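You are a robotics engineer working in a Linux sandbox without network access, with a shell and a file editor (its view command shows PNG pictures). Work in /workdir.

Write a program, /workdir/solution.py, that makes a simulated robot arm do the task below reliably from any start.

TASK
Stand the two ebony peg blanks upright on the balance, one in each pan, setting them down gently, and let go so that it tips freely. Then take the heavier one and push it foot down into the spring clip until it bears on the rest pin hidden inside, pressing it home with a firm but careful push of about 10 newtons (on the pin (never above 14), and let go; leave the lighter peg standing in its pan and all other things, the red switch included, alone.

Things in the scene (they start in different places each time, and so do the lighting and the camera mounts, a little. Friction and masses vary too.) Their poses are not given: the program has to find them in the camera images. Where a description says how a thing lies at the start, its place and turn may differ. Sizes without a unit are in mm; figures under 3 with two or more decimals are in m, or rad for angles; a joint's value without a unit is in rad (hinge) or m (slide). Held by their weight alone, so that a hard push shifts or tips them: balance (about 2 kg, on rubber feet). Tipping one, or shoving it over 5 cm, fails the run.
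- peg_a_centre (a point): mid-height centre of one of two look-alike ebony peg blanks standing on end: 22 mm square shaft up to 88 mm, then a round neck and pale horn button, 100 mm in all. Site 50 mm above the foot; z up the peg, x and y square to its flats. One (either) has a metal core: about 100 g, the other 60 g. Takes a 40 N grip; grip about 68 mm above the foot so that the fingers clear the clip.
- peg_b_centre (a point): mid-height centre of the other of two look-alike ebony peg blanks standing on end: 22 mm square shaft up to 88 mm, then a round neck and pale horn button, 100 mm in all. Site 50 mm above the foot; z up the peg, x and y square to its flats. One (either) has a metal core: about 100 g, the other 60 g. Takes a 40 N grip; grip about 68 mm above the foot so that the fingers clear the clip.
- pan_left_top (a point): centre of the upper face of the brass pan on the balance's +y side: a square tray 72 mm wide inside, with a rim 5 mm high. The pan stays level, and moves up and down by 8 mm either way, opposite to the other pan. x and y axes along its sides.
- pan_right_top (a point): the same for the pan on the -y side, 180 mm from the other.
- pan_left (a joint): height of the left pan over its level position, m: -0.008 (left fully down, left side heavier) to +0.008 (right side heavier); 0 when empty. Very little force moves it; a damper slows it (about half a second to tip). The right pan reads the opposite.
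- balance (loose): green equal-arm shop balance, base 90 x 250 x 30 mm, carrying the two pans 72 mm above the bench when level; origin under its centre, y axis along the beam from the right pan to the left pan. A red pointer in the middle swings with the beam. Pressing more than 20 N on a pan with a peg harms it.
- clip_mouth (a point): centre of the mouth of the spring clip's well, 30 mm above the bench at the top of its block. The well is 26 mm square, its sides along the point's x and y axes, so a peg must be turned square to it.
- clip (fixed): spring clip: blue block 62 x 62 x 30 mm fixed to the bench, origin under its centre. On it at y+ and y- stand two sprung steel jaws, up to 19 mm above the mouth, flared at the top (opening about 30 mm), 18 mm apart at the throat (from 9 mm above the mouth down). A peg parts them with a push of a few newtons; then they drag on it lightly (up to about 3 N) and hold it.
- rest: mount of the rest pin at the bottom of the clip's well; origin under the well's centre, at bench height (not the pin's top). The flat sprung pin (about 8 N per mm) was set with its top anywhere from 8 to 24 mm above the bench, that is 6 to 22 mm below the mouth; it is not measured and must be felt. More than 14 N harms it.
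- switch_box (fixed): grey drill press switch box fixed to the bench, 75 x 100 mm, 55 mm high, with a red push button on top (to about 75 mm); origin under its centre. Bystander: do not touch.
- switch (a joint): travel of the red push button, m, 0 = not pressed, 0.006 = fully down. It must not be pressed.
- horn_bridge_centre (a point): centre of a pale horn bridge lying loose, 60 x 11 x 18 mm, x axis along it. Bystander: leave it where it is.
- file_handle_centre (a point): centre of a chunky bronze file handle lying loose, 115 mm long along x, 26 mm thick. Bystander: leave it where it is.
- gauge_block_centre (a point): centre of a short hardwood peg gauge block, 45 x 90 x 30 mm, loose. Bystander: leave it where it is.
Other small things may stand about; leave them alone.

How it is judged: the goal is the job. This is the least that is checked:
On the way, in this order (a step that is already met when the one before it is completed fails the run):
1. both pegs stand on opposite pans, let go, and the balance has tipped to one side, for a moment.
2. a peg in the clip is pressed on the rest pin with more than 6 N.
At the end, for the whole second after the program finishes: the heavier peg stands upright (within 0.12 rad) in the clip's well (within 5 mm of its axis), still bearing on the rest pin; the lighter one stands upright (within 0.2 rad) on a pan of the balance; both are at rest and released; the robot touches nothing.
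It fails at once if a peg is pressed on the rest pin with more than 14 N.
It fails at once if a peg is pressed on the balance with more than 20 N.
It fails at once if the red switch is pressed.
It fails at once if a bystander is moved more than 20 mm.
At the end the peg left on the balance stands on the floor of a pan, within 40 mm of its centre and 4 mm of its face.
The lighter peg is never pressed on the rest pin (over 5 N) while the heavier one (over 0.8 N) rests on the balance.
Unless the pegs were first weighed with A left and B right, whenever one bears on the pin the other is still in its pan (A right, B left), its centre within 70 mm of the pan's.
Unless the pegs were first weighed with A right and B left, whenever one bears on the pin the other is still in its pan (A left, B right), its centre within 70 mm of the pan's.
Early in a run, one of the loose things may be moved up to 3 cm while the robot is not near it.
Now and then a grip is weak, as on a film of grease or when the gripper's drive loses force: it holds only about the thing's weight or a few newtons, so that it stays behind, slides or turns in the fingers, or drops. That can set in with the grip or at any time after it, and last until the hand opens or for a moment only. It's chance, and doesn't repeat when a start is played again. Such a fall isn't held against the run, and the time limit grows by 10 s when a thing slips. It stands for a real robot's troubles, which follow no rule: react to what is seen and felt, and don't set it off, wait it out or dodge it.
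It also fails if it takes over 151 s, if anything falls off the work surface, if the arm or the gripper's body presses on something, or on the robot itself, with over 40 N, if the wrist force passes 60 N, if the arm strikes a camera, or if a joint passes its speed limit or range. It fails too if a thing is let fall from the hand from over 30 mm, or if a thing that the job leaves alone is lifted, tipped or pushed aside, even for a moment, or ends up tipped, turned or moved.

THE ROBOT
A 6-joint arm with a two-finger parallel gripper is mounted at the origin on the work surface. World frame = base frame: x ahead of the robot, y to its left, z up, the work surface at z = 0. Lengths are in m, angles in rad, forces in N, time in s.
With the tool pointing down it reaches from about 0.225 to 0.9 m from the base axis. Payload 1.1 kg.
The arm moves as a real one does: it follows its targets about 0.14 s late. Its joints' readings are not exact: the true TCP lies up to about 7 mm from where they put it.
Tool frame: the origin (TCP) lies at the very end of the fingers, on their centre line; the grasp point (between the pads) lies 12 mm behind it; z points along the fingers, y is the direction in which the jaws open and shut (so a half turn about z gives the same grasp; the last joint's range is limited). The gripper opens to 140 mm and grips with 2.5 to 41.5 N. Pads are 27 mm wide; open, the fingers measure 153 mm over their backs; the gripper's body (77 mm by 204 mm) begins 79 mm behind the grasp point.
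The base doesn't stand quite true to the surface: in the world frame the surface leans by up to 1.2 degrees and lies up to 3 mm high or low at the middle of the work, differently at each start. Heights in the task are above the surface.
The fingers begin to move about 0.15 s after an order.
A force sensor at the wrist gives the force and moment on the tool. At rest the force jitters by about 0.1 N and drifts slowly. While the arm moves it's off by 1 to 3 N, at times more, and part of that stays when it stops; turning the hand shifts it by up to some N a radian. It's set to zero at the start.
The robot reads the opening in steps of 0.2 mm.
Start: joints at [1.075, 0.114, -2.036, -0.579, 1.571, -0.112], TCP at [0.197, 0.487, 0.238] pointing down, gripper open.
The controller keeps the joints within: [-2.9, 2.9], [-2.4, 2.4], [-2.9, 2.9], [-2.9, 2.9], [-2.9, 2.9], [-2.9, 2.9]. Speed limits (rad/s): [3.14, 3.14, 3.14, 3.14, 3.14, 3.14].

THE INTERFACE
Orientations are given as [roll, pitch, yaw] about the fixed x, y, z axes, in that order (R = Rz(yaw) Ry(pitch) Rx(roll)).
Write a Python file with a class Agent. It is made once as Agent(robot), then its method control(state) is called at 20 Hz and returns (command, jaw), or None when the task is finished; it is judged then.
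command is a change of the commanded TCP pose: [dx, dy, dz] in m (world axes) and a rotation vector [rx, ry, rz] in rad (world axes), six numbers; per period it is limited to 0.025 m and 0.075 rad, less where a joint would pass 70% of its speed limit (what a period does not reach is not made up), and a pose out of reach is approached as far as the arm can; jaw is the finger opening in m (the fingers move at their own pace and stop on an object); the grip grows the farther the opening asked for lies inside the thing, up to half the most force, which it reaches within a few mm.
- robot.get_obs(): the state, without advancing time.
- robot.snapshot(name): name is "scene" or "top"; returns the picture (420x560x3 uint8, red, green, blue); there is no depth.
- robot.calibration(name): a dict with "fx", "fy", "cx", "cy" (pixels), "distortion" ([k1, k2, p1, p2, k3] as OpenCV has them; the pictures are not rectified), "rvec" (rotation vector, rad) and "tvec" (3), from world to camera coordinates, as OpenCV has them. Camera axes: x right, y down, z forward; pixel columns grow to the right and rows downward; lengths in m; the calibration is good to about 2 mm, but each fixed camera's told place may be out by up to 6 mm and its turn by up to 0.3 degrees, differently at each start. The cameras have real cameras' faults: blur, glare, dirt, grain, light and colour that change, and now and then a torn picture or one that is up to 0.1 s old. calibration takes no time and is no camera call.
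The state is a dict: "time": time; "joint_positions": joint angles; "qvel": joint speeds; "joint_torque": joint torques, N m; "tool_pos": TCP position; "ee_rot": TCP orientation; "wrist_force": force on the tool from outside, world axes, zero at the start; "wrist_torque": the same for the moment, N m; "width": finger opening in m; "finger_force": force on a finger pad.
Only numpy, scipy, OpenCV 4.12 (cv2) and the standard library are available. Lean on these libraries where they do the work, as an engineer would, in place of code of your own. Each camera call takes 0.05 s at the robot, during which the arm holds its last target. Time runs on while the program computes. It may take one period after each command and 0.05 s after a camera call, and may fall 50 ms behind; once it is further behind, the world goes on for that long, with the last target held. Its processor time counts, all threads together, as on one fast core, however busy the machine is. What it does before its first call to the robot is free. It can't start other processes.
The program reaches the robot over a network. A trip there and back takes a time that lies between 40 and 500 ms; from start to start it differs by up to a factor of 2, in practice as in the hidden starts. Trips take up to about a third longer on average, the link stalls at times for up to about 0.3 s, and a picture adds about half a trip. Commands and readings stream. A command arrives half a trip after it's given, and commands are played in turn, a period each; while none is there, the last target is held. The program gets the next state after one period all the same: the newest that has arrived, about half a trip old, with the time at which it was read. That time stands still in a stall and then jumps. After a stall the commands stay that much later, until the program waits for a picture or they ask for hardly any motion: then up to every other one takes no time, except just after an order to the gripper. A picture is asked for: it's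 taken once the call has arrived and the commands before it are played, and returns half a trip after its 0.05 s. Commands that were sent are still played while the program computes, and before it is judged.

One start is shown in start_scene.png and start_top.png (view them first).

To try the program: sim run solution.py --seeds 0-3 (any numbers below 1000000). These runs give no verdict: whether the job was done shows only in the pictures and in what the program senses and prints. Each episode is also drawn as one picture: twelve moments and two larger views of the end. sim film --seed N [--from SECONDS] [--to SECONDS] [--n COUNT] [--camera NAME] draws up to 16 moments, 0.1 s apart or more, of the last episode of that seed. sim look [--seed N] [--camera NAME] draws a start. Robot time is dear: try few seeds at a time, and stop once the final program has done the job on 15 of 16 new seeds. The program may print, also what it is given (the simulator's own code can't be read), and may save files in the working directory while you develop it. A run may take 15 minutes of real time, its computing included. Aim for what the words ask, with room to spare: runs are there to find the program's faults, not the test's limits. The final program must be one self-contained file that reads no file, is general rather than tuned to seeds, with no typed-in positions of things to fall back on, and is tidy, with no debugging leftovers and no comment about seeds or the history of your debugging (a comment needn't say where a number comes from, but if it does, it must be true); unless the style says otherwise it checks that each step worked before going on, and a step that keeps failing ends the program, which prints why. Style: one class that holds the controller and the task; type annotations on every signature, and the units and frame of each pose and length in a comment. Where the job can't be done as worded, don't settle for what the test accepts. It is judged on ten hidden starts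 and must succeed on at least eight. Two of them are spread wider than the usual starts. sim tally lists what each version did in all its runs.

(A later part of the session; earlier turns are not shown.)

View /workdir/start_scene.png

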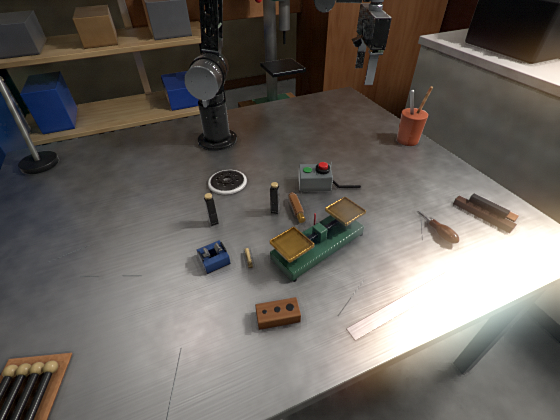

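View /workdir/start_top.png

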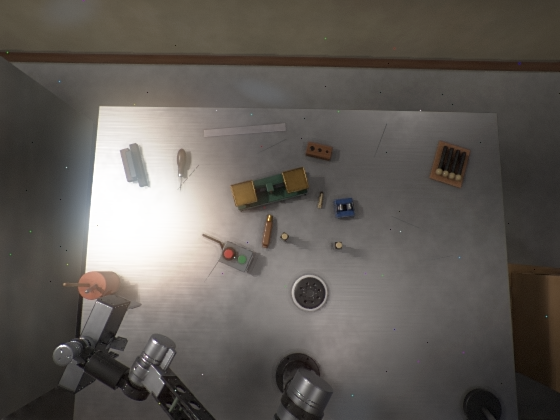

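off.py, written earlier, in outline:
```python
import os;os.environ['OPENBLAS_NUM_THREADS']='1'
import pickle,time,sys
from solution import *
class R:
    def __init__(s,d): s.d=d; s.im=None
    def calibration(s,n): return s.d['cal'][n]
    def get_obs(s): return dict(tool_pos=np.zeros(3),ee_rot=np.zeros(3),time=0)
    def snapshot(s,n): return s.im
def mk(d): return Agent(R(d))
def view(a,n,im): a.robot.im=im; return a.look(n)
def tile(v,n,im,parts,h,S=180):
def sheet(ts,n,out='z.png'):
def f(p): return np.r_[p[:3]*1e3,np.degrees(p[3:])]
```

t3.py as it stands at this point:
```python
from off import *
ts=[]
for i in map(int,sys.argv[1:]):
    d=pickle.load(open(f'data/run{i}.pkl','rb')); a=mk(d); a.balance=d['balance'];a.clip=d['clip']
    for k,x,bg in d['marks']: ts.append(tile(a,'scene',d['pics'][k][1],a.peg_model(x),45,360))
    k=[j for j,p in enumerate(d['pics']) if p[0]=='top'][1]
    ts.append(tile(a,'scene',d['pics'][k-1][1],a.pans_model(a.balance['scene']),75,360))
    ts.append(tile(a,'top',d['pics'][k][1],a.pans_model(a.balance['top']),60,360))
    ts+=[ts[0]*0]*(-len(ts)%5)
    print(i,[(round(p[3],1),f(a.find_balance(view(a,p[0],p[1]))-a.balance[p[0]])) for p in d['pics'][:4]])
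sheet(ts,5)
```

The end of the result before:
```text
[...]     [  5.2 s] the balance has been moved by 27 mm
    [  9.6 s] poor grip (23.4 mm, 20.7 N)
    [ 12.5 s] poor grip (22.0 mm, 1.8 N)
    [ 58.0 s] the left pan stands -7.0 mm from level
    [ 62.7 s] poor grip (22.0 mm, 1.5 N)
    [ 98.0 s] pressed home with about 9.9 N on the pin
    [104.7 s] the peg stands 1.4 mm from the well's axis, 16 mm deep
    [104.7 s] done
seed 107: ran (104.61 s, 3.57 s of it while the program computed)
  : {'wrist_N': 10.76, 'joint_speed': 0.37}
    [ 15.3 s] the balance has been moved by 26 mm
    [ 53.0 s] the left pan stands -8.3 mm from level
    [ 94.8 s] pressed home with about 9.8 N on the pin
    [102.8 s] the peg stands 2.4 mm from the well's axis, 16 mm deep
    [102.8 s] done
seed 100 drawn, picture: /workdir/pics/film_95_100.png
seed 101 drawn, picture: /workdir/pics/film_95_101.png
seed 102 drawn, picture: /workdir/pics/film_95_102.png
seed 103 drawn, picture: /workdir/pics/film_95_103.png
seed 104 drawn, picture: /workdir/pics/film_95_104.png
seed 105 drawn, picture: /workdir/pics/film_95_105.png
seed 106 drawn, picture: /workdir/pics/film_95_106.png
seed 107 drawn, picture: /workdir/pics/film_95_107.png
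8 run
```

```bash
cd /workdir; sim run solution.py --seeds 108-115 | sed 's/peaks (.*limit)//' | grep -v 'printed\|drawn'
python3 - <<'E'
import cv2,glob
for k,r in enumerate((range(100,108),range(108,116))):
    ts=[]
    for i in r:
        im=cv2.imread(glob.glob(f'pics/film_*_{i}.png')[0])
        a=cv2.resize(im[70:190,40:220],(330,220),interpolation=2); b=cv2.resize(im[815:1055,680:1040],(330,220),interpolation=3); c=cv2.resize(im[790:970,200:470],(330,220),interpolation=2)
        t=cv2.hconcat([a,b,c]); cv2.putText(t,str(i),(5,20),0,.6,(0,255,255)); ts.append(t)
    cv2.imwrite(f'e{k}.png',cv2.vconcat([cv2.hconcat(ts[j:j+2]) for j in range(0,8,2)]))
E
```

View /workdir/e0.png

View /workdir/e1.png

```text
seed 108: ran (107.07 s, 3.16 s of it while the program computed)
  : {'wrist_N': 9.52, 'joint_speed': 0.37}
    [  5.2 s] the balance has been moved by 23 mm
    [ 35.3 s] poor grip (29.1 mm, 20.7 N)
    [ 54.4 s] the left pan stands +8.3 mm from level
    [ 80.7 s] the foot is caught on an edge: shifting it
    [ 97.7 s] pressed home with about 9.6 N on the pin
    [105.2 s] the peg stands 2.1 mm from the well's axis, 19 mm deep
    [105.2 s] done
seed 109: ran (107.39 s, 3.31 s of it while the program computed)
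  : {'wrist_N': 11.11, 'joint_speed': 0.35}
    [ 15.8 s] the balance has been moved by 16 mm
    [ 37.3 s] poor grip (26.3 mm, 20.7 N)
    [ 56.4 s] the left pan stands -8.6 mm from level
    [ 82.9 s] the foot is caught on an edge: shifting it
    [ 99.0 s] pressed home with about 10.0 N on the pin
    [105.6 s] the peg stands 2.1 mm from the well's axis, 19 mm deep
    [105.6 s] done
seed 110: ran (103.84 s, 3.51 s of it while the program computed)
  : {'wrist_N': 10.26, 'joint_speed': 0.38}
    [ 20.3 s] the balance has been moved by 25 mm
    [ 56.7 s] the left pan stands -9.4 mm from level
    [ 80.8 s] the foot is caught on an edge: shifting it
    [ 96.2 s] pressed home with about 10.0 N on the pin
    [102.2 s] the peg stands 2.0 mm from the well's axis, 14 mm deep
    [102.2 s] done
seed 111: ran (94.76 s, 3.33 s of it while the program computed)
  : {'wrist_N': 10.81, 'joint_speed': 0.45}
    [  5.3 s] the balance has been moved by 29 mm
    [ 52.4 s] the left pan stands -8.6 mm from level
    [ 84.9 s] pressed home with about 9.7 N on the pin
    [ 93.0 s] the peg stands 1.0 mm from the well's axis, 7 mm deep
    [ 93.0 s] done
seed 112: ran (99.62 s, 3.41 s of it while the program computed)
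  : {'wrist_N': 10.83, 'joint_speed': 0.37}
    [ 14.4 s] the balance has been moved by 15 mm
    [ 52.6 s] the left pan stands -8.8 mm from level
    [ 90.0 s] pressed home with about 9.8 N on the pin
    [ 97.8 s] the peg stands 0.5 mm from the well's axis, 7 mm deep
    [ 97.8 s] done
seed 113: ran (86.81 s, 3.09 s of it while the program computed)
  : {'wrist_N': 10.64, 'joint_speed': 0.38}
    [  5.0 s] the balance has been moved by 18 mm
    [ 42.0 s] the left pan stands +8.3 mm from level
    [ 78.8 s] pressed home with about 10.1 N on the pin
    [ 85.1 s] the peg stands 0.9 mm from the well's axis, 17 mm deep
    [ 85.1 s] done
seed 114: ran (95.71 s, 3.23 s of it while the program computed)
  : {'wrist_N': 12.72, 'joint_speed': 0.43}
    [ 14.1 s] the balance has been moved by 30 mm
    [ 28.6 s] poor grip (22.0 mm, 1.4 N)
    [ 46.3 s] the left pan stands -8.5 mm from level
    [ 71.6 s] the foot is caught on an edge: shifting it
    [ 87.8 s] pressed home with about 11.7 N on the pin
    [ 94.0 s] the peg stands 1.8 mm from the well's axis, 21 mm deep
    [ 94.0 s] done
seed 115: ran (89.74 s, 3.23 s of it while the program computed)
  : {'wrist_N': 10.51, 'joint_speed': 0.35}
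    [ 14.0 s] the balance has been moved by 25 mm
    [ 28.4 s] poor grip (22.0 mm, 1.3 N)
    [ 47.1 s] the left pan stands -8.5 mm from level
    [ 81.6 s] pressed home with about 9.8 N on the pin
    [ 88.0 s] the peg stands 2.1 mm from the well's axis, 9 mm deep
    [ 88.0 s] done
8 run
```

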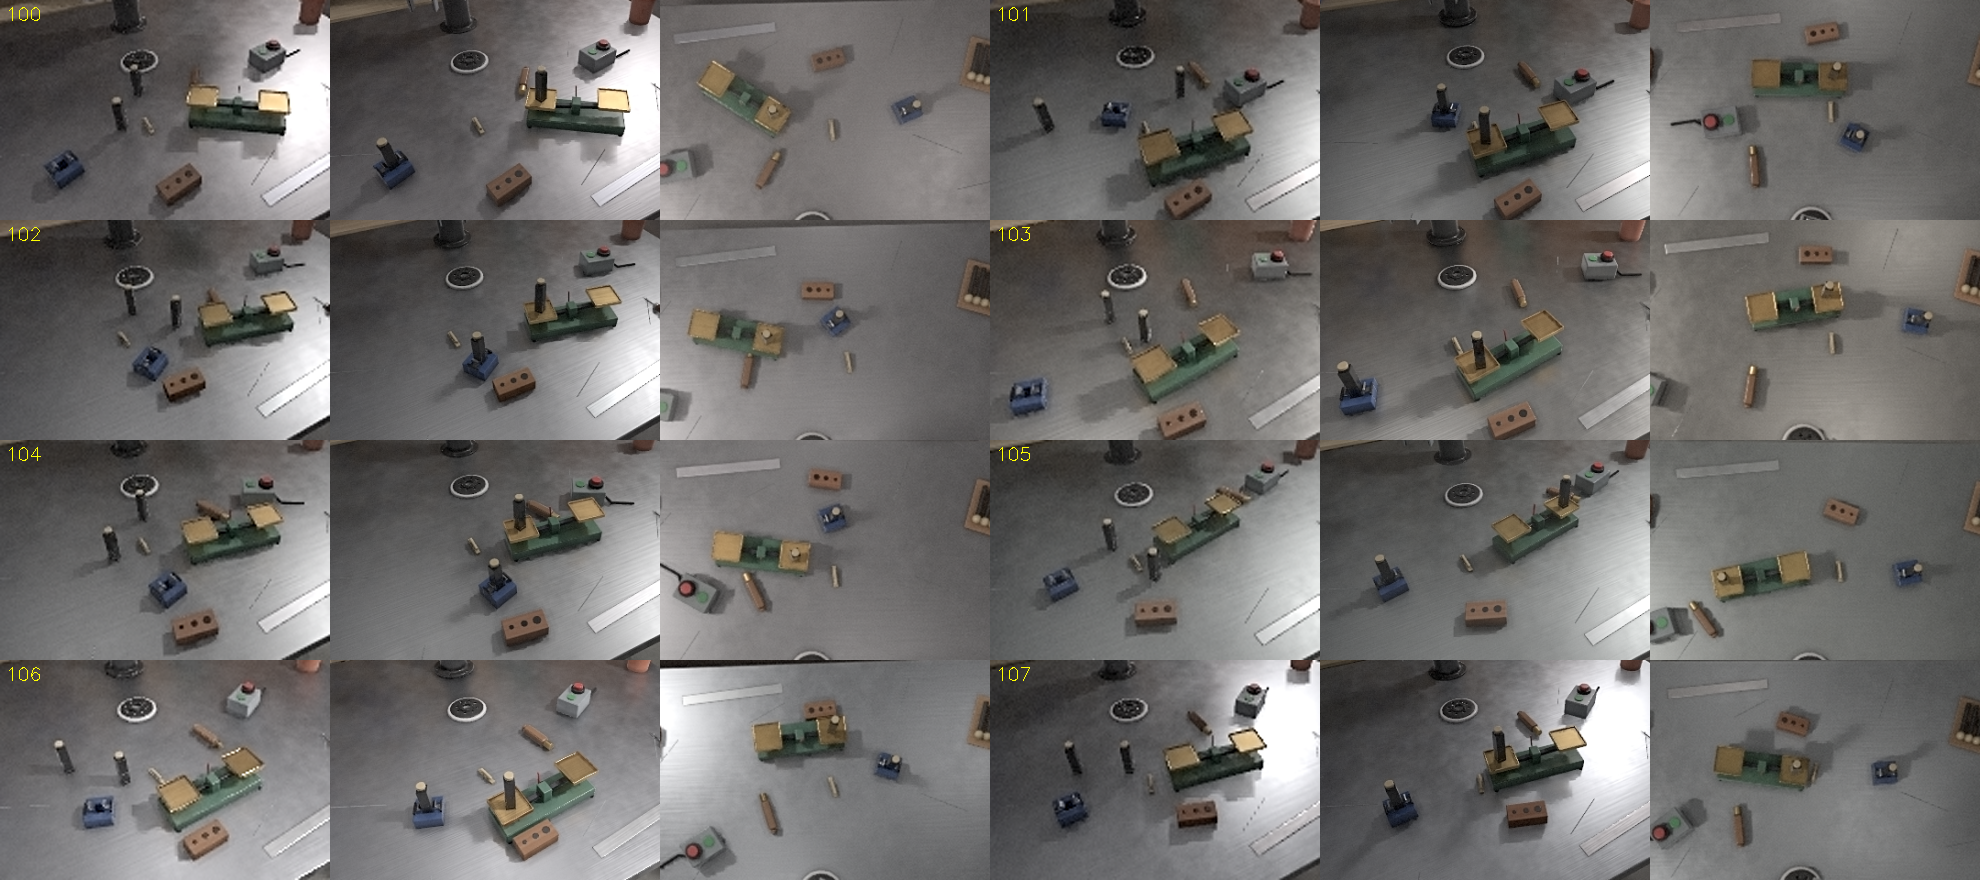

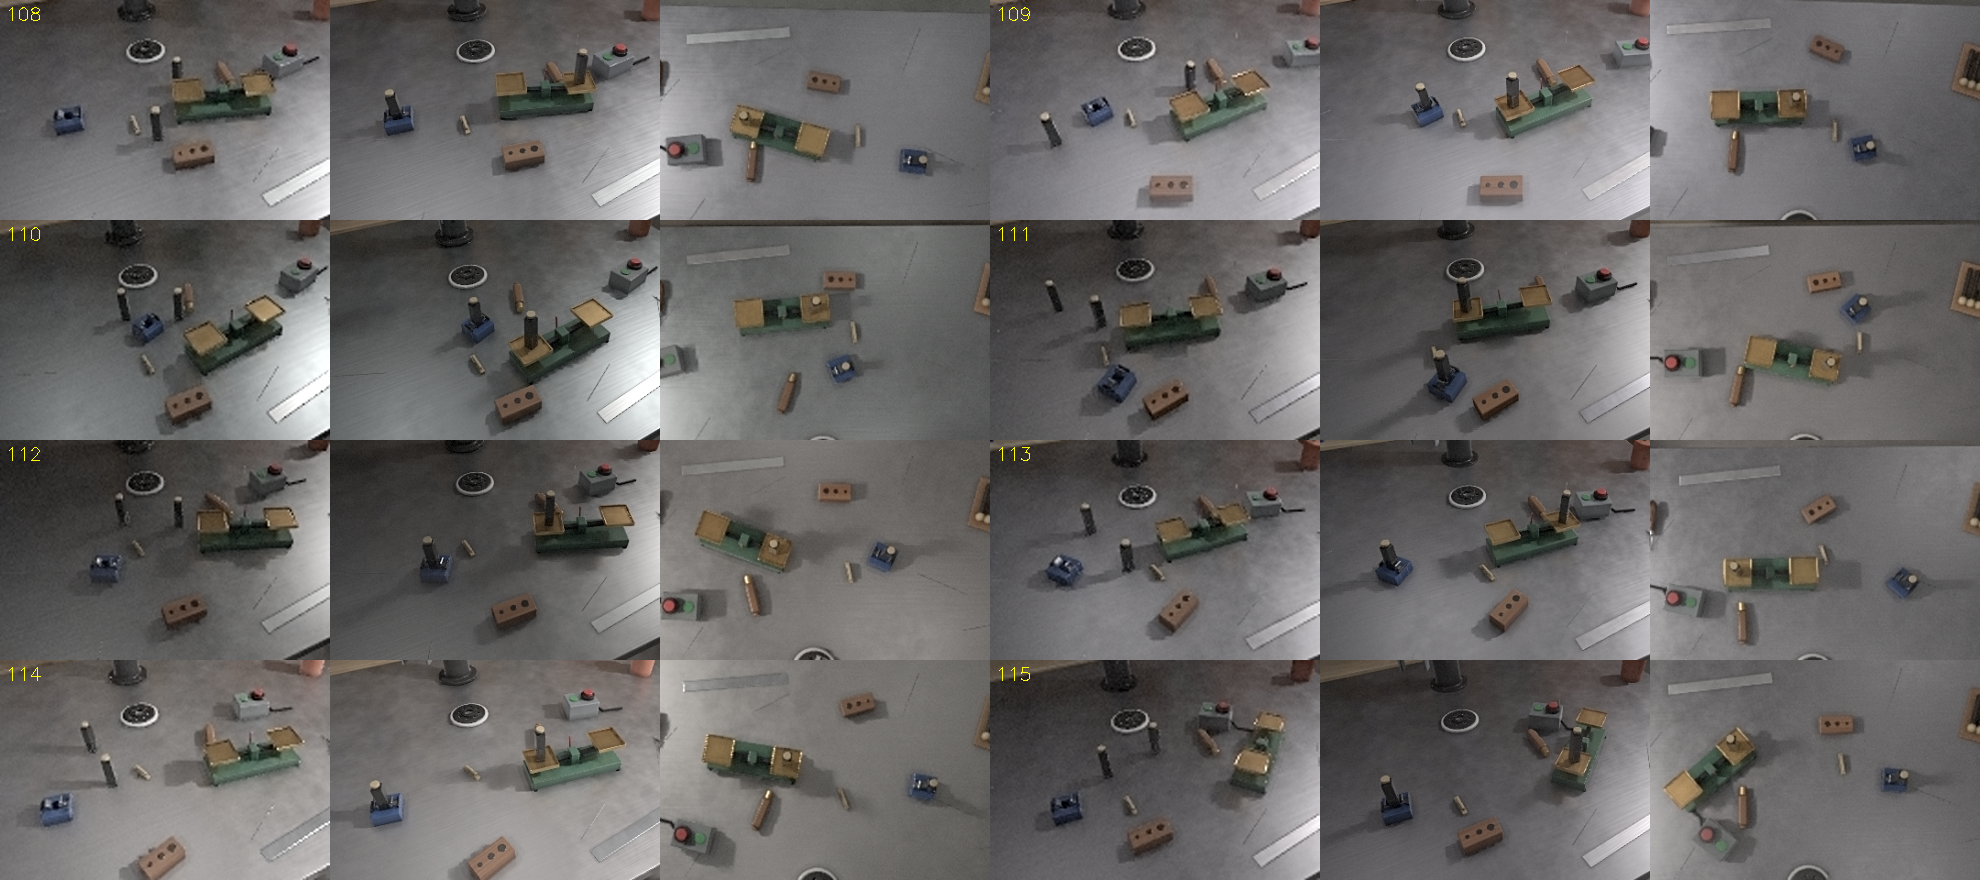

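```bash
cd /workdir; python3 - <<'E'
import pickle,numpy as np,ast
o=[]
for i in [0,1,2,3,4,5,6,7,8,10,11,12,22,23,30,39]:
    L=pickle.load(open(f'data/run{i}.pkl','rb'))['log']
    g=lambda k:np.array([l[1][k] for l in L]); w=g('width');F=g('wrist_force')[:,2];z=g('tool_pos')[:,2]
    air=(w<.024)&(w>.02)&(z>.145); idx=np.nonzero(air)[0]; segs=np.split(idx,np.nonzero(np.diff(idx)>40)[0]+1); e=np.median(F[w>.05])
    o.append((i,[round(float(e-F[s].mean()),2) for s in segs]))
print(*o,sep='\n')
t=ast.parse(open('solution.py').read())
print('classes',[n.name for n in ast.walk(t) if isinstance(n,ast.ClassDef)],'unannotated',[n.name for n in ast.walk(t) if isinstance(n,ast.FunctionDef) and (n.returns is None or any(a.annotation is None and a.arg!='self' for a in n.args.args))])
E
grep -n -i 'dbg\|seed\|open(\|pickle' solution.py; sim tally | tail -8
```

```text
(0, [1.01, 0.64, 0.82])
(1, [1.01, 0.7, 0.71])
(2, [0.49, 0.95, 0.96])
(3, [0.82, 1.03, 0.86])
(4, [0.94, 0.43, 1.01])
(5, [0.52, 1.12, 0.67])
(6, [0.27, 1.19, 0.85])
(7, [0.66, 0.99, 1.02])
(8, [0.91, 0.55, 0.71])
(10, [1.09, 0.79, 0.73])
(11, [0.84, 0.71, 0.94])
(12, [0.91, 0.31, 0.75])
(22, [1.05, 0.4, 0.75])
(23, [0.32, 0.97, 0.82])
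(30, [0.39, 0.9, 1.07])
(39, [1.08, 0.31, 0.9])
classes ['Agent'] unannotated []
version 7, dev.py: 4 runs, on seeds 20-23; peak wrist force 21 N, highest fall 93 mm, largest shift of a thing to be left alone 93 mm
version 8, grab.py: 32 runs, on seeds 24-55; peak wrist force 0 N, highest fall 0 mm, largest shift of a thing to be left alone 0 mm
version 9, dev.py: 3 runs, on seeds 22-23,30; peak wrist force 10 N, highest fall 3 mm, largest shift of a thing to be left alone 350 mm
version 10, dev.py: 2 runs, on seeds 39-40; peak wrist force 61 N, highest fall 1 mm, largest shift of a thing to be left alone 395 mm
version 11, dev.py: 2 runs, on seeds 23,39; peak wrist force 21 N, highest fall 3 mm, largest shift of a thing to be left alone 415 mm
version 12, dev.py: 2 runs, on seeds 40-41; peak wrist force 10 N, highest fall 3 mm, largest shift of a thing to be left alone 493 mm
version 13, dev.py: 3 runs, on seeds 42-44; peak wrist force 20 N, highest fall 105 mm, largest shift of a thing to be left alone 304 mm
version 14, solution.py as it stands: 16 runs, on seeds 100-115; peak wrist force 13 N, highest fall 3 mm, largest shift of a thing to be left alone 418 mm
```

```bash
cd /workdir; sim tally | cut -c1-220; python3 - <<'E'
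from off import *
ts=[]
for i in (0,1,2,3,4,5,6,7,8,9,10,11,12,22,30,23,39,40,41,42,43,44):
    d,a,Vs=load(i); b=a.find_balance(Vs[0]); P=a.find_standing_pegs(Vs[0],0.,a.open_bench(b['top']),2,.003)
    P.sort(key=lambda p:-np.linalg.norm((p['top']-b['top'])[:2]))
    print(i,'far/near peg -> left,right,clip',[[int(1e3*np.linalg.norm(p['top'][:2]-q[:2])) for q in(a.pan_centre(1),a.pan_centre(-1),a.clip['top'])] for p in P],'left on pan:',list(d['set_down']))
    if i in(22,30,23,39,40,41):
        A,B=(np.log(cv2.GaussianBlur(V['top']['grey'],(0,0),1)+10) for V in(Vs[0],Vs[-1])); D=A-B
        t=np.clip(128+250*(D-np.median(D)),0,255).astype(np.uint8); cv2.putText(t,str(i),(5,25),0,.8,255); ts.append(t)
sheet(ts,3)
E
```

View /workdir/z.png

```text
versions 1-2: 20 runs
version 3, exp.py: 1 runs, on seeds 18; peak wrist force 10 N, highest fall 1 mm, largest shift of a thing to be left alone 122 mm
version 4, dev.py: 4 runs, on seeds 0-3; peak wrist force 10 N, highest fall 2 mm, largest shift of a thing to be left alone 393 mm
version 5, dev.py: 6 runs, on seeds 0-5; peak wrist force 64 N, highest fall 3 mm, largest shift of a thing to be left alone 380 mm
version 6, dev.py: 8 runs, on seeds 5-12; peak wrist force 11 N, highest fall 3 mm, largest shift of a thing to be left alone 434 mm
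version 7, dev.py: 4 runs, on seeds 20-23; peak wrist force 21 N, highest fall 93 mm, largest shift of a thing to be left alone 93 mm
version 8, grab.py: 32 runs, on seeds 24-55; peak wrist force 0 N, highest fall 0 mm, largest shift of a thing to be left alone 0 mm
version 9, dev.py: 3 runs, on seeds 22-23,30; peak wrist force 10 N, highest fall 3 mm, largest shift of a thing to be left alone 350 mm
version 10, dev.py: 2 runs, on seeds 39-40; peak wrist force 61 N, highest fall 1 mm, largest shift of a thing to be left alone 395 mm
version 11, dev.py: 2 runs, on seeds 23,39; peak wrist force 21 N, highest fall 3 mm, largest shift of a thing to be left alone 415 mm
version 12, dev.py: 2 runs, on seeds 40-41; peak wrist force 10 N, highest fall 3 mm, largest shift of a thing to be left alone 493 mm
version 13, dev.py: 3 runs, on seeds 42-44; peak wrist force 20 N, highest fall 105 mm, largest shift of a thing to be left alone 304 mm
version 14, solution.py as it stands: 16 runs, on seeds 100-115; peak wrist force 13 N, highest fall 3 mm, largest shift of a thing to be left alone 418 mm
0 far/near peg -> left,right,clip [[532, 372, 249], [321, 182, 208]] left on pan: [-1]
1 far/near peg -> left,right,clip [[465, 335, 352], [282, 128, 162]] left on pan: [-1]
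2 far/near peg -> left,right,clip [[414, 240, 107], [346, 173, 113]] left on pan: [1]
3 far/near peg -> left,right,clip [[437, 274, 217], [331, 157, 208]] left on pan: [1]
4 far/near peg -> left,right,clip [[422, 298, 121], [247, 132, 239]] left on pan: [-1]
5 far/near peg -> left,right,clip [[476, 302, 166], [341, 192, 129]] left on pan: [1]
6 far/near peg -> left,right,clip [[372, 192, 82], [372, 207, 142]] left on pan: [1]
7 far/near peg -> left,right,clip [[419, 245, 93], [294, 117, 157]] left on pan: [1]
8 far/near peg -> left,right,clip [[596, 429, 270], [420, 259, 217]] left on pan: [-1]
9 far/near peg -> left,right,clip [[519, 367, 163], [339, 245, 169]] left on pan: [1, -1]
10 far/near peg -> left,right,clip [[525, 345, 75], [416, 249, 116]] left on pan: [-1]
11 far/near peg -> left,right,clip [[525, 350, 326], [290, 137, 136]] left on pan: [-1]
12 far/near peg -> left,right,clip [[456, 283, 166], [219, 116, 204]] left on pan: [-1]
22 far/near peg -> left,right,clip [[339, 206, 134], [177, 143, 203]] left on pan: [-1]
30 far/near peg -> left,right,clip [[403, 256, 266], [346, 206, 286]] left on pan: [1]
23 far/near peg -> left,right,clip [[413, 234, 110], [313, 151, 203]] left on pan: [1]
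39 far/near peg -> left,right,clip [[387, 217, 119], [243, 72, 175]] left on pan: [-1]
40 far/near peg -> left,right,clip [[556, 385, 247], [394, 215, 88]] left on pan: [-1]
41 far/near peg -> left,right,clip [[485, 314, 199], [321, 170, 351]] left on pan: [-1]
42 far/near peg -> left,right,clip [[431, 279, 190], [277, 152, 301]] left on pan: [-1]
43 far/near peg -> left,right,clip [[634, 530, 134], [345, 295, 255]] left on pan: [-1]
44 far/near peg -> left,right,clip [[388, 208, 139], [180, 113, 307]] left on pan: [-1]
```

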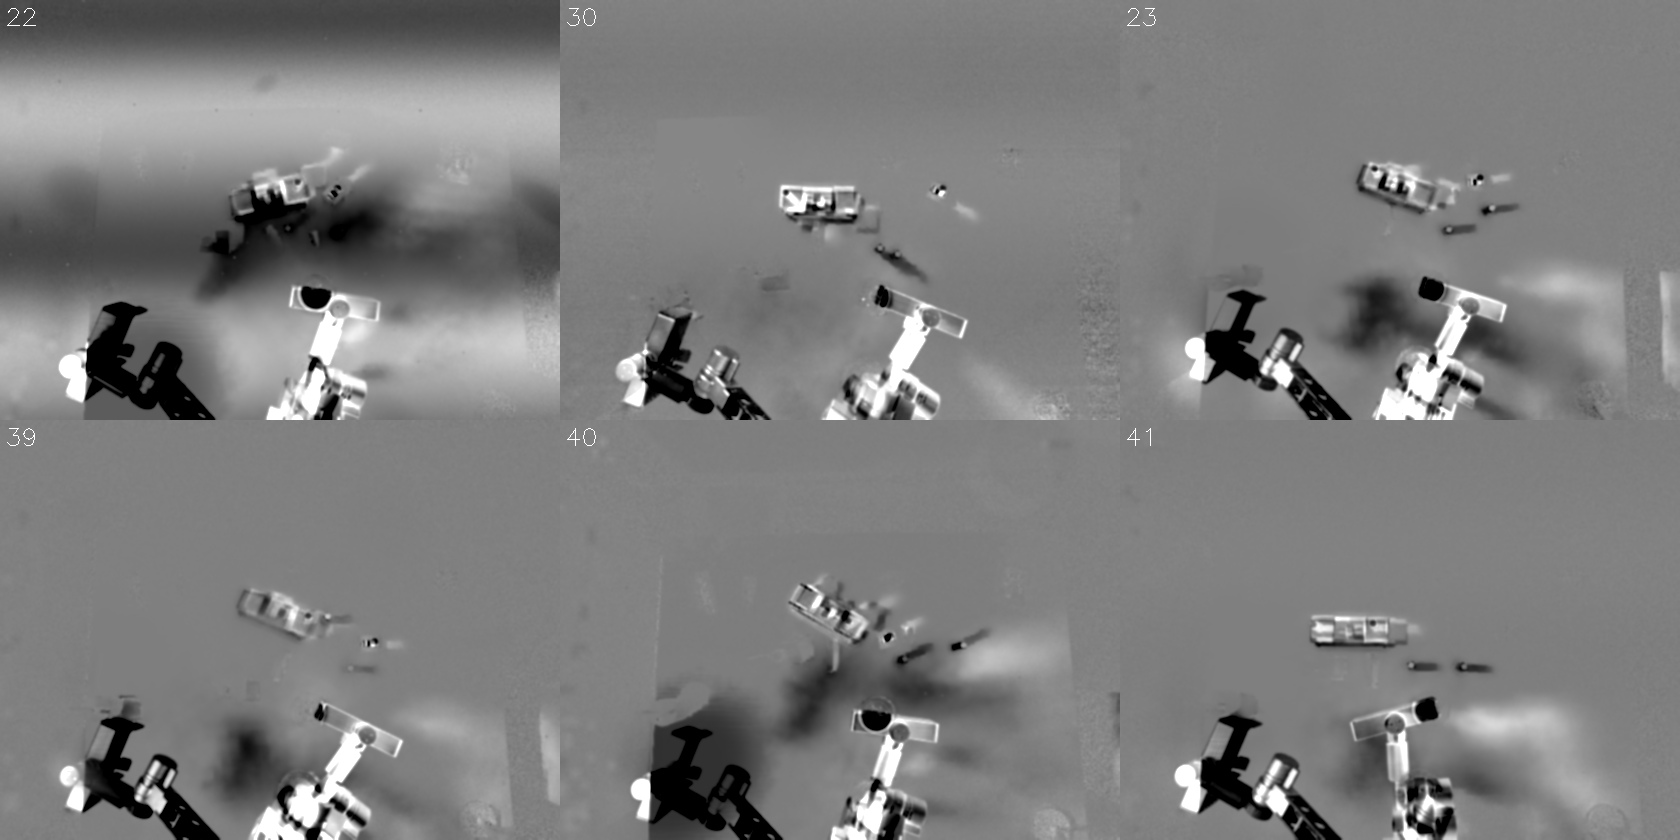

